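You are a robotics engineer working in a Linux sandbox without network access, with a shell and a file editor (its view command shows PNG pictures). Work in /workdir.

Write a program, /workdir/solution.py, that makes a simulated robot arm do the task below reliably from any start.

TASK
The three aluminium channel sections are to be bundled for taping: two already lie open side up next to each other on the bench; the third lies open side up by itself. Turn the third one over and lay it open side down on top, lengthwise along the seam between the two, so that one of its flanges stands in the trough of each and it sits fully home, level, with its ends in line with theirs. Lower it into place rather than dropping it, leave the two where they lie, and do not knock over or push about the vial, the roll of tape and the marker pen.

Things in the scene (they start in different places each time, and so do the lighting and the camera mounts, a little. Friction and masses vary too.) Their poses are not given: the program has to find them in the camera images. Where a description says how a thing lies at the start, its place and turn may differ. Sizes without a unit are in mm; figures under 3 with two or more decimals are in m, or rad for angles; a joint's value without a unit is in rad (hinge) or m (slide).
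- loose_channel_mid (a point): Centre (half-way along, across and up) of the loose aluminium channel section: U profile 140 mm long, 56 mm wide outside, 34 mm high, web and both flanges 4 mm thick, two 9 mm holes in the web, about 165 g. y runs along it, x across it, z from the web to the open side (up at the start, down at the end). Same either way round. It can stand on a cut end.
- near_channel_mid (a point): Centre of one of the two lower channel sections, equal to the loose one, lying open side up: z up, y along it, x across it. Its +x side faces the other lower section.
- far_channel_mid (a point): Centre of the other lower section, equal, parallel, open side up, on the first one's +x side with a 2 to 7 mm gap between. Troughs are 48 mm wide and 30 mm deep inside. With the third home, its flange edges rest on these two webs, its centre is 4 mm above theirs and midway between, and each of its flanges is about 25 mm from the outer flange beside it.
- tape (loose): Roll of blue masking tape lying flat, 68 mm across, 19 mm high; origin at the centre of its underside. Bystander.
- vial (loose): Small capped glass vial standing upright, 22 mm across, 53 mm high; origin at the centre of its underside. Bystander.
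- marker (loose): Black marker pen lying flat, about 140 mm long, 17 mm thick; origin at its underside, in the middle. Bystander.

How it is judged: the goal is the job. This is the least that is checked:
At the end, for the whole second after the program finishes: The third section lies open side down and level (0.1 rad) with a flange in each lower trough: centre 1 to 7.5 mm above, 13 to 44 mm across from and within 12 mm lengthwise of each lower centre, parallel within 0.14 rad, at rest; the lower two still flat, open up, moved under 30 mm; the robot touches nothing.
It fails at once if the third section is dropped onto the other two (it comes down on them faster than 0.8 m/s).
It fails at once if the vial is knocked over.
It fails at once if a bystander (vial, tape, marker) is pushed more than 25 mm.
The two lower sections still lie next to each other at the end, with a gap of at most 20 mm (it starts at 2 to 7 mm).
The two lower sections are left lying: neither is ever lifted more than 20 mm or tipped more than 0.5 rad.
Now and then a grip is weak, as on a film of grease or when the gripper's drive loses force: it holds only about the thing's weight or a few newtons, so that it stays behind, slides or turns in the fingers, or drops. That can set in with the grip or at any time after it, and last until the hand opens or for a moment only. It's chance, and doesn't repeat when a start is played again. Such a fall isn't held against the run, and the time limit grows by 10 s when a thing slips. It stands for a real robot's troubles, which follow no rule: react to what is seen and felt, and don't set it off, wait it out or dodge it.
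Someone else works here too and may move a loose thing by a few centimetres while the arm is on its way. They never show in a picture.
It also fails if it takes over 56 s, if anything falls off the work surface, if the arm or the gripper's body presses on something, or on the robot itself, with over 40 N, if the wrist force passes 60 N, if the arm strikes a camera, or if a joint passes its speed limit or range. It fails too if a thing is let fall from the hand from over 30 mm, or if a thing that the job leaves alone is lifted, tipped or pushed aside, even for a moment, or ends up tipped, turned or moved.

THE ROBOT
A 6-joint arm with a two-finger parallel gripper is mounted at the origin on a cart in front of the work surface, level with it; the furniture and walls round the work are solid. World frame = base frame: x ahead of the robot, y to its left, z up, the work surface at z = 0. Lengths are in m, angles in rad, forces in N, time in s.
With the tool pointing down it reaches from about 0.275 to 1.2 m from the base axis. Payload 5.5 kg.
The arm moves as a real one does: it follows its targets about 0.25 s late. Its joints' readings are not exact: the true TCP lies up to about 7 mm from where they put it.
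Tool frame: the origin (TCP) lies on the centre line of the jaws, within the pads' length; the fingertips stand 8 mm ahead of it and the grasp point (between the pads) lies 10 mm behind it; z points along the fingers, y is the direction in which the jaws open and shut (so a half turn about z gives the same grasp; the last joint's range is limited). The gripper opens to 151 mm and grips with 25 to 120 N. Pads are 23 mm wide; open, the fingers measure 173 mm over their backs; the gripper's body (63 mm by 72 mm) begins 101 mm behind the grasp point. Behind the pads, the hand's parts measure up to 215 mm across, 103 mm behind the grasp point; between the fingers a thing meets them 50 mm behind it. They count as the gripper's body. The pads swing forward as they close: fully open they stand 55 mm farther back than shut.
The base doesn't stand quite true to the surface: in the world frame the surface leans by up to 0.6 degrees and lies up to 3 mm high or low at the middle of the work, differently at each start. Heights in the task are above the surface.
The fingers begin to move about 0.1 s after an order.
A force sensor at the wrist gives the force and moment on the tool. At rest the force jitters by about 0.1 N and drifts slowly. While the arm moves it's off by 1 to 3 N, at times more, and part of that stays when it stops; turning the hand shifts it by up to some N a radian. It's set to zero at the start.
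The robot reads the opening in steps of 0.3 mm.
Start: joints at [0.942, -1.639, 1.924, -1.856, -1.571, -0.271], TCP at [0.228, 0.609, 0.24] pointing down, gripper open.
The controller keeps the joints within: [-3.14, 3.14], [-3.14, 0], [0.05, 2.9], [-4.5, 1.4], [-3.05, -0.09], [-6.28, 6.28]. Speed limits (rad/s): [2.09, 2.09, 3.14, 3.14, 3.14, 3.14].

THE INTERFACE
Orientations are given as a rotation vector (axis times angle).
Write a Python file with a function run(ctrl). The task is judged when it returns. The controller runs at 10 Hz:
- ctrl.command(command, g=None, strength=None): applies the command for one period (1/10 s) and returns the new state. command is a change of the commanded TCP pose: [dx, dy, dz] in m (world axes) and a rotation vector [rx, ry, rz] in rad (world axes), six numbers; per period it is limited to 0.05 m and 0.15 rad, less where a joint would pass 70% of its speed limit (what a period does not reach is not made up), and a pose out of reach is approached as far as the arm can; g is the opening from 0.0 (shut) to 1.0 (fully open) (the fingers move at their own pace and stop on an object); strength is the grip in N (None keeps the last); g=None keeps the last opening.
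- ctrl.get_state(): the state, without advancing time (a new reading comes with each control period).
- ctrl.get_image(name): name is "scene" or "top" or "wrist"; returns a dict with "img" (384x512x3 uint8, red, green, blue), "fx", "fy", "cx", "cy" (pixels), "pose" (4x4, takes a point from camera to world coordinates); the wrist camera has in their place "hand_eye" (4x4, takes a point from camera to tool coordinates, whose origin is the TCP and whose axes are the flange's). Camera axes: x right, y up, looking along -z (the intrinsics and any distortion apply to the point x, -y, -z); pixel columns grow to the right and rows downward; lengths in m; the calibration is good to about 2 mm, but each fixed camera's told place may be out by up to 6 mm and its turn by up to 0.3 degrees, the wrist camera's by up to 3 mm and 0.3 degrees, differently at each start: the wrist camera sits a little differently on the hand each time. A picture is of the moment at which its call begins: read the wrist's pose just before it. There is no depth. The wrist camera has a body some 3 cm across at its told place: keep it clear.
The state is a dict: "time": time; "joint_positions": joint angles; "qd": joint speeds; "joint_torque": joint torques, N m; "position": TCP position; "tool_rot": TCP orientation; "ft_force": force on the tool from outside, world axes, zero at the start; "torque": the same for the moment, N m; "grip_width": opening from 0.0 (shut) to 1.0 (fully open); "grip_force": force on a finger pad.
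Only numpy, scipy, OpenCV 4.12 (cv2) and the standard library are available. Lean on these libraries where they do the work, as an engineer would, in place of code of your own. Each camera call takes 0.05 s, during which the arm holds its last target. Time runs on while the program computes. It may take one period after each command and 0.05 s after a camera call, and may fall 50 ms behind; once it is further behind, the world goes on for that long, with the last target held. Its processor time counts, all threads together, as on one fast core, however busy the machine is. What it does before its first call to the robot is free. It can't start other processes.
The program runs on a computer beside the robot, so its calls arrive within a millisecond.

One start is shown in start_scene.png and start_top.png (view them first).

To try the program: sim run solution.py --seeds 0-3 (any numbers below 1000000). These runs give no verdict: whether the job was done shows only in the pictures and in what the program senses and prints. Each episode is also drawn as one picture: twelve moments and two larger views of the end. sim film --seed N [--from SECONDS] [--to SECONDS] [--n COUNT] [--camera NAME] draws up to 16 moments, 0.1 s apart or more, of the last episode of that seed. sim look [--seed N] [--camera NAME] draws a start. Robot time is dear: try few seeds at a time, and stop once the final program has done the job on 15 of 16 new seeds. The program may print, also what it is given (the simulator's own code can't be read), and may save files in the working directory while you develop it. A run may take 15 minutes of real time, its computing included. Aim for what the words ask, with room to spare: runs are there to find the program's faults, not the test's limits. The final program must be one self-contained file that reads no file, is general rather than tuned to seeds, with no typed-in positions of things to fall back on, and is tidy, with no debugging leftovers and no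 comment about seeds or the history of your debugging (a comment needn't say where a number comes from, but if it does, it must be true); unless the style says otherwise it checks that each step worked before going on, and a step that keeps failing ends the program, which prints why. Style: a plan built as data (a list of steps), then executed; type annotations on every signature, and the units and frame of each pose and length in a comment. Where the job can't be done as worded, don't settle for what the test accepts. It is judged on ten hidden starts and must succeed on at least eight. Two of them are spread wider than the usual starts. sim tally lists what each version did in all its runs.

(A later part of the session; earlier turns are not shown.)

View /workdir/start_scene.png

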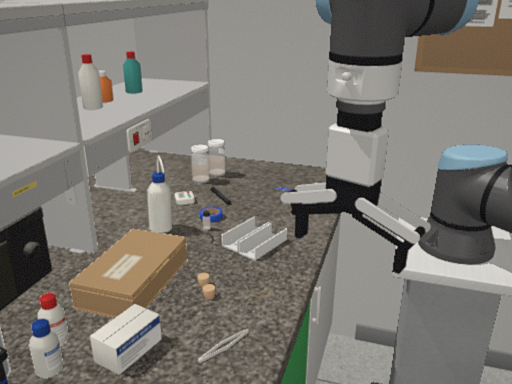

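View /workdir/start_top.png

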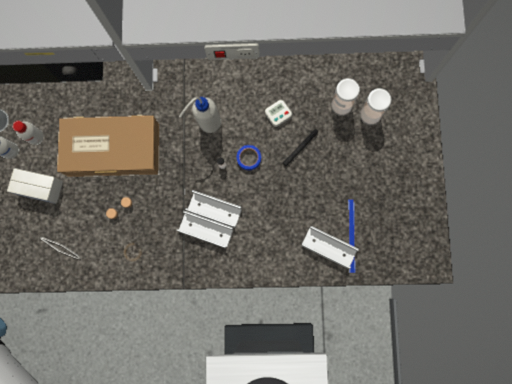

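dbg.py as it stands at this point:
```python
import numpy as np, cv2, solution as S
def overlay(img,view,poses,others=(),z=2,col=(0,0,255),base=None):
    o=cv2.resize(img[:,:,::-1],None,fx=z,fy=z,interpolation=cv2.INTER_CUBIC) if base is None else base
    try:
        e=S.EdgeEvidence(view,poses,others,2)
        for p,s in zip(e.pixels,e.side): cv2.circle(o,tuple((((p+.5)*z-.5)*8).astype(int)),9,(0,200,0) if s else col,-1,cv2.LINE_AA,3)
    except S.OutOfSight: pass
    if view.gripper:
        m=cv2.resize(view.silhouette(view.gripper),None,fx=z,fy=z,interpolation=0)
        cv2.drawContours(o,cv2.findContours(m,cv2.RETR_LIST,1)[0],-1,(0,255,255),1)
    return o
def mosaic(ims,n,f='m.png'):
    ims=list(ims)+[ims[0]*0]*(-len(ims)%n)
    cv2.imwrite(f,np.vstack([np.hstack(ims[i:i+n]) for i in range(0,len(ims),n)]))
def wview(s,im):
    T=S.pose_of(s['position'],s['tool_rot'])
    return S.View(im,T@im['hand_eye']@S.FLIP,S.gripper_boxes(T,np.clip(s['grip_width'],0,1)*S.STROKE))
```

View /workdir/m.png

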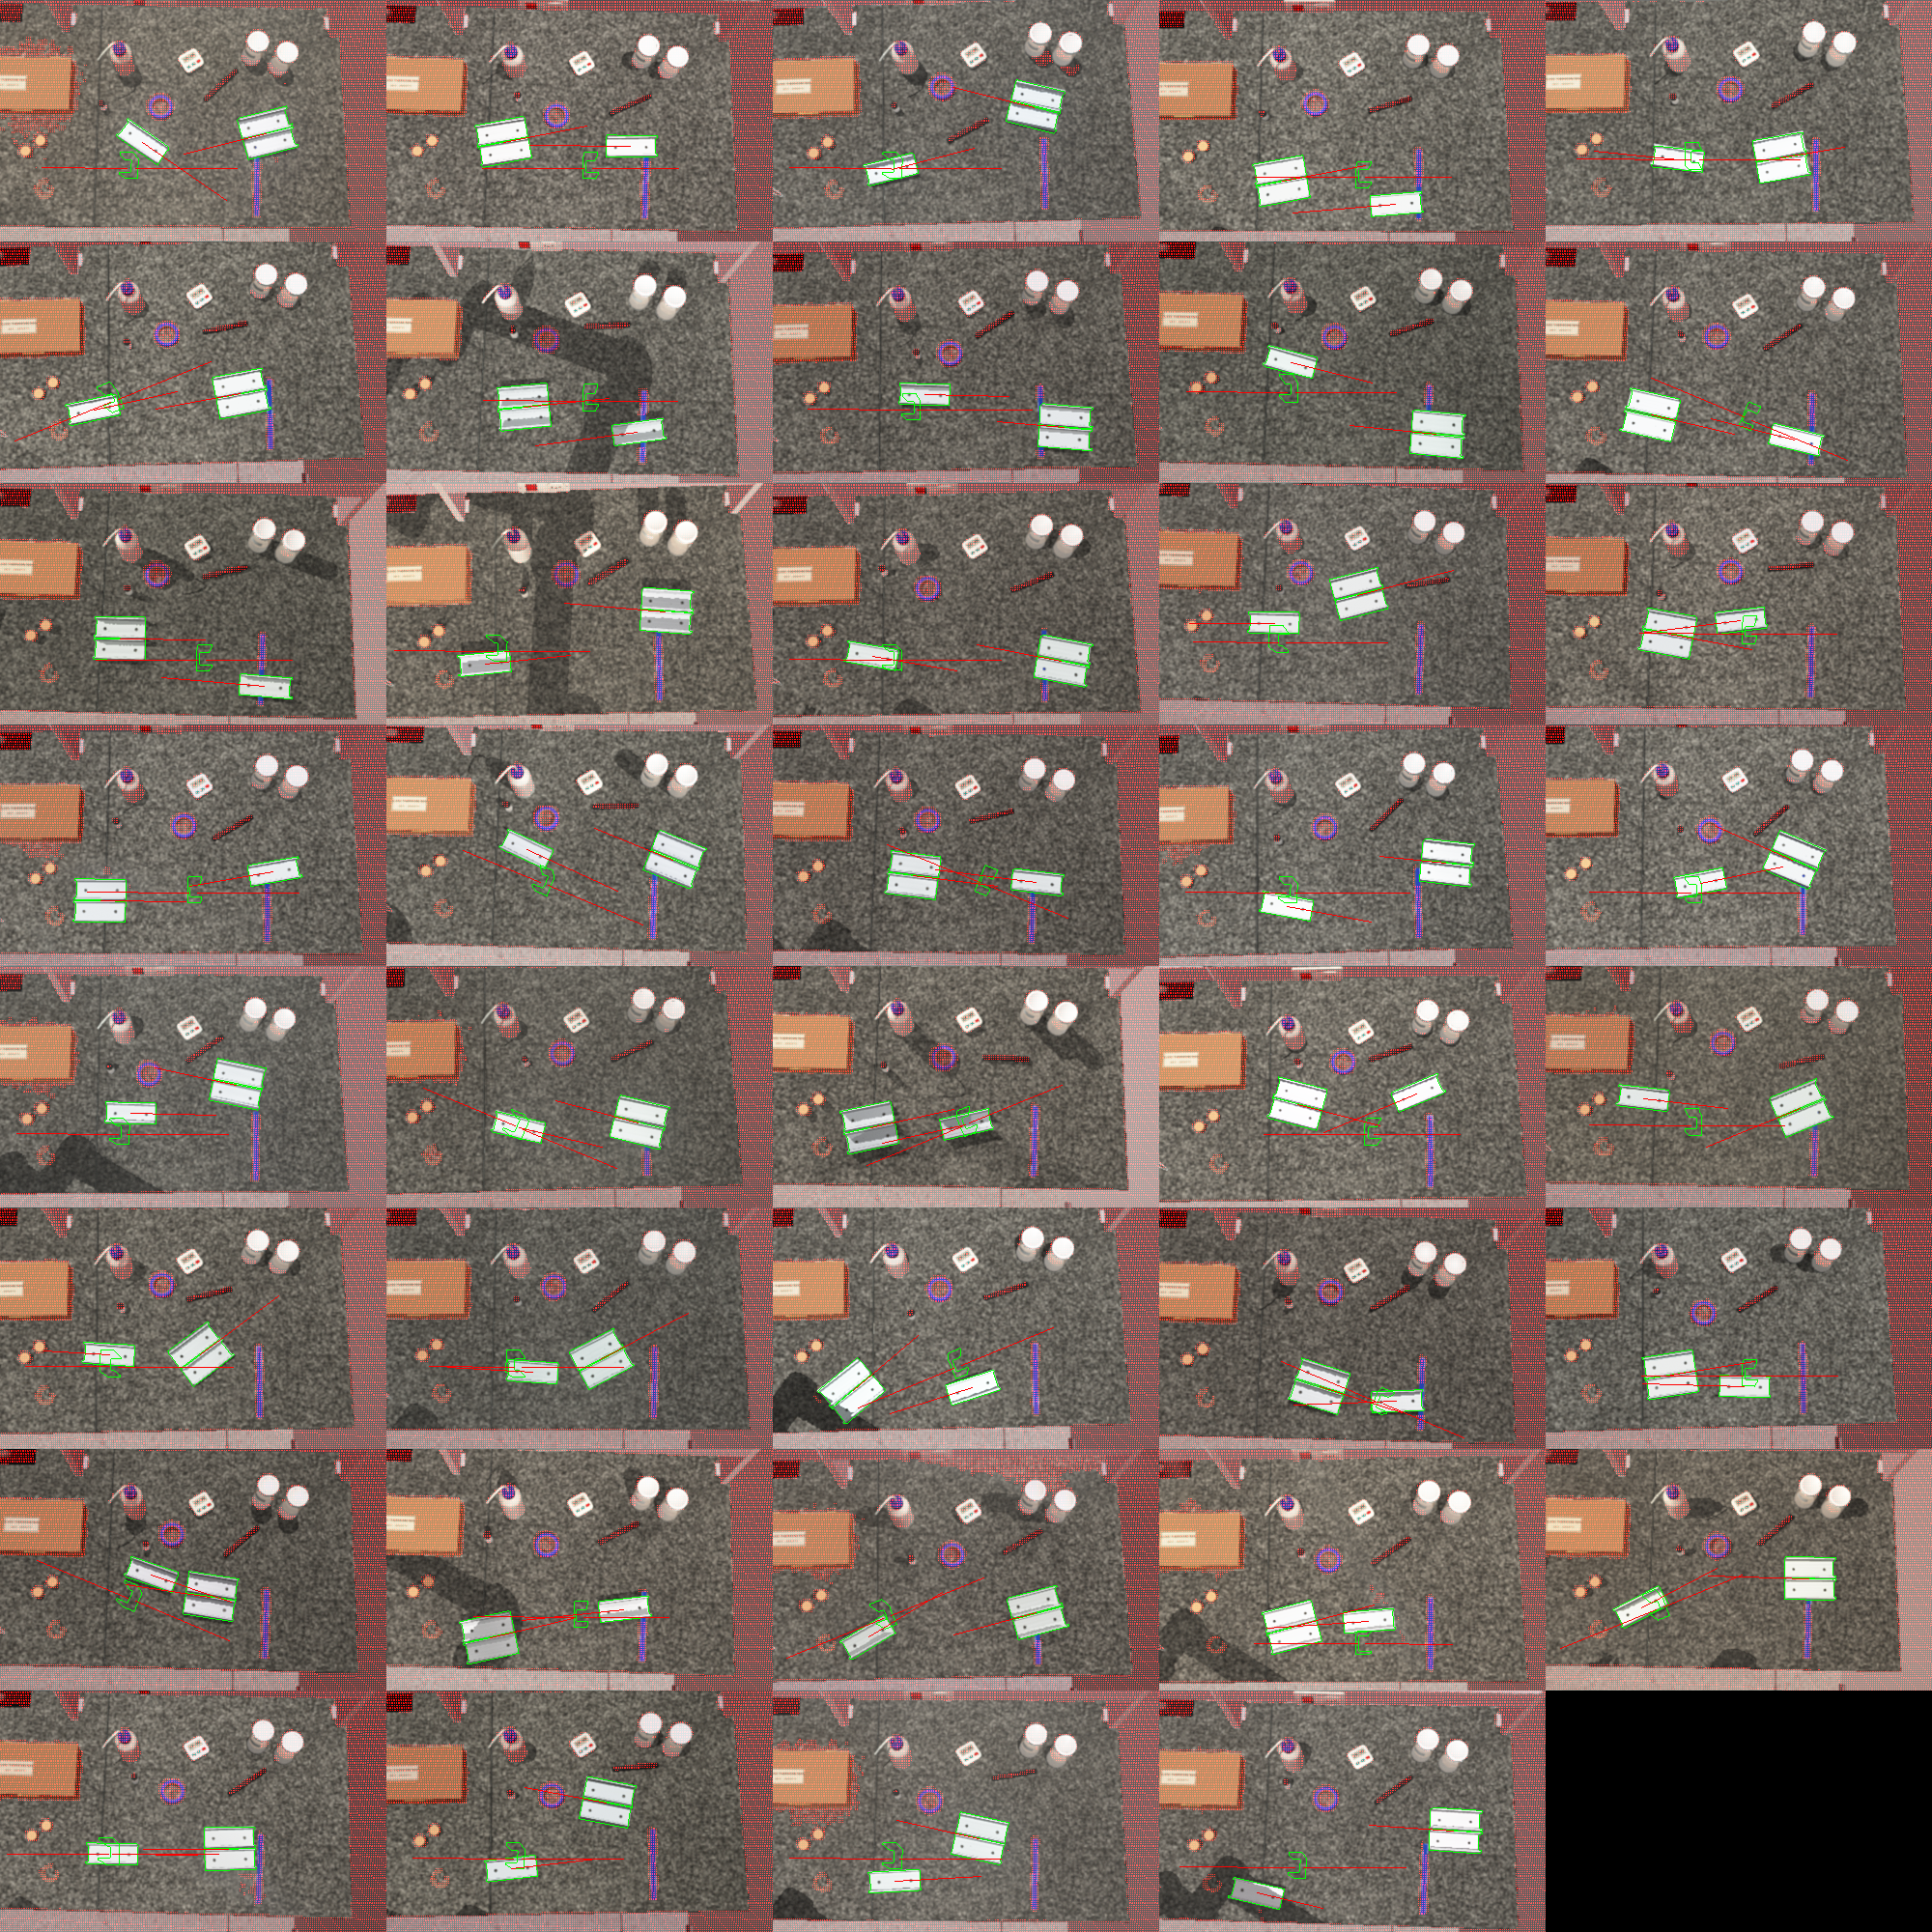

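```bash
cd /workdir; cat > a5.py <<'E'
import pickle
from dbg import *
D=pickle.load(open('data/probe.pkl','rb'));im0=D[0][2];ims=[]
for k in (116,100,138):
    im=dict(im0,img=cv2.imread(f'looks/{k}.png')[:,:,::-1].copy()); v=S.View(im,im['pose']@S.FLIP)
    ims+=[im['img'][:,:,::-1],cv2.cvtColor((v.metal*255).astype('u1'),8),cv2.cvtColor(np.clip(v.tint*1000+100,0,255).astype('u1'),8)]
mosaic([cv2.resize(i,None,fx=1.3,fy=1.3) for i in ims],3)
E
python3 a5.py
```

View /workdir/m.png

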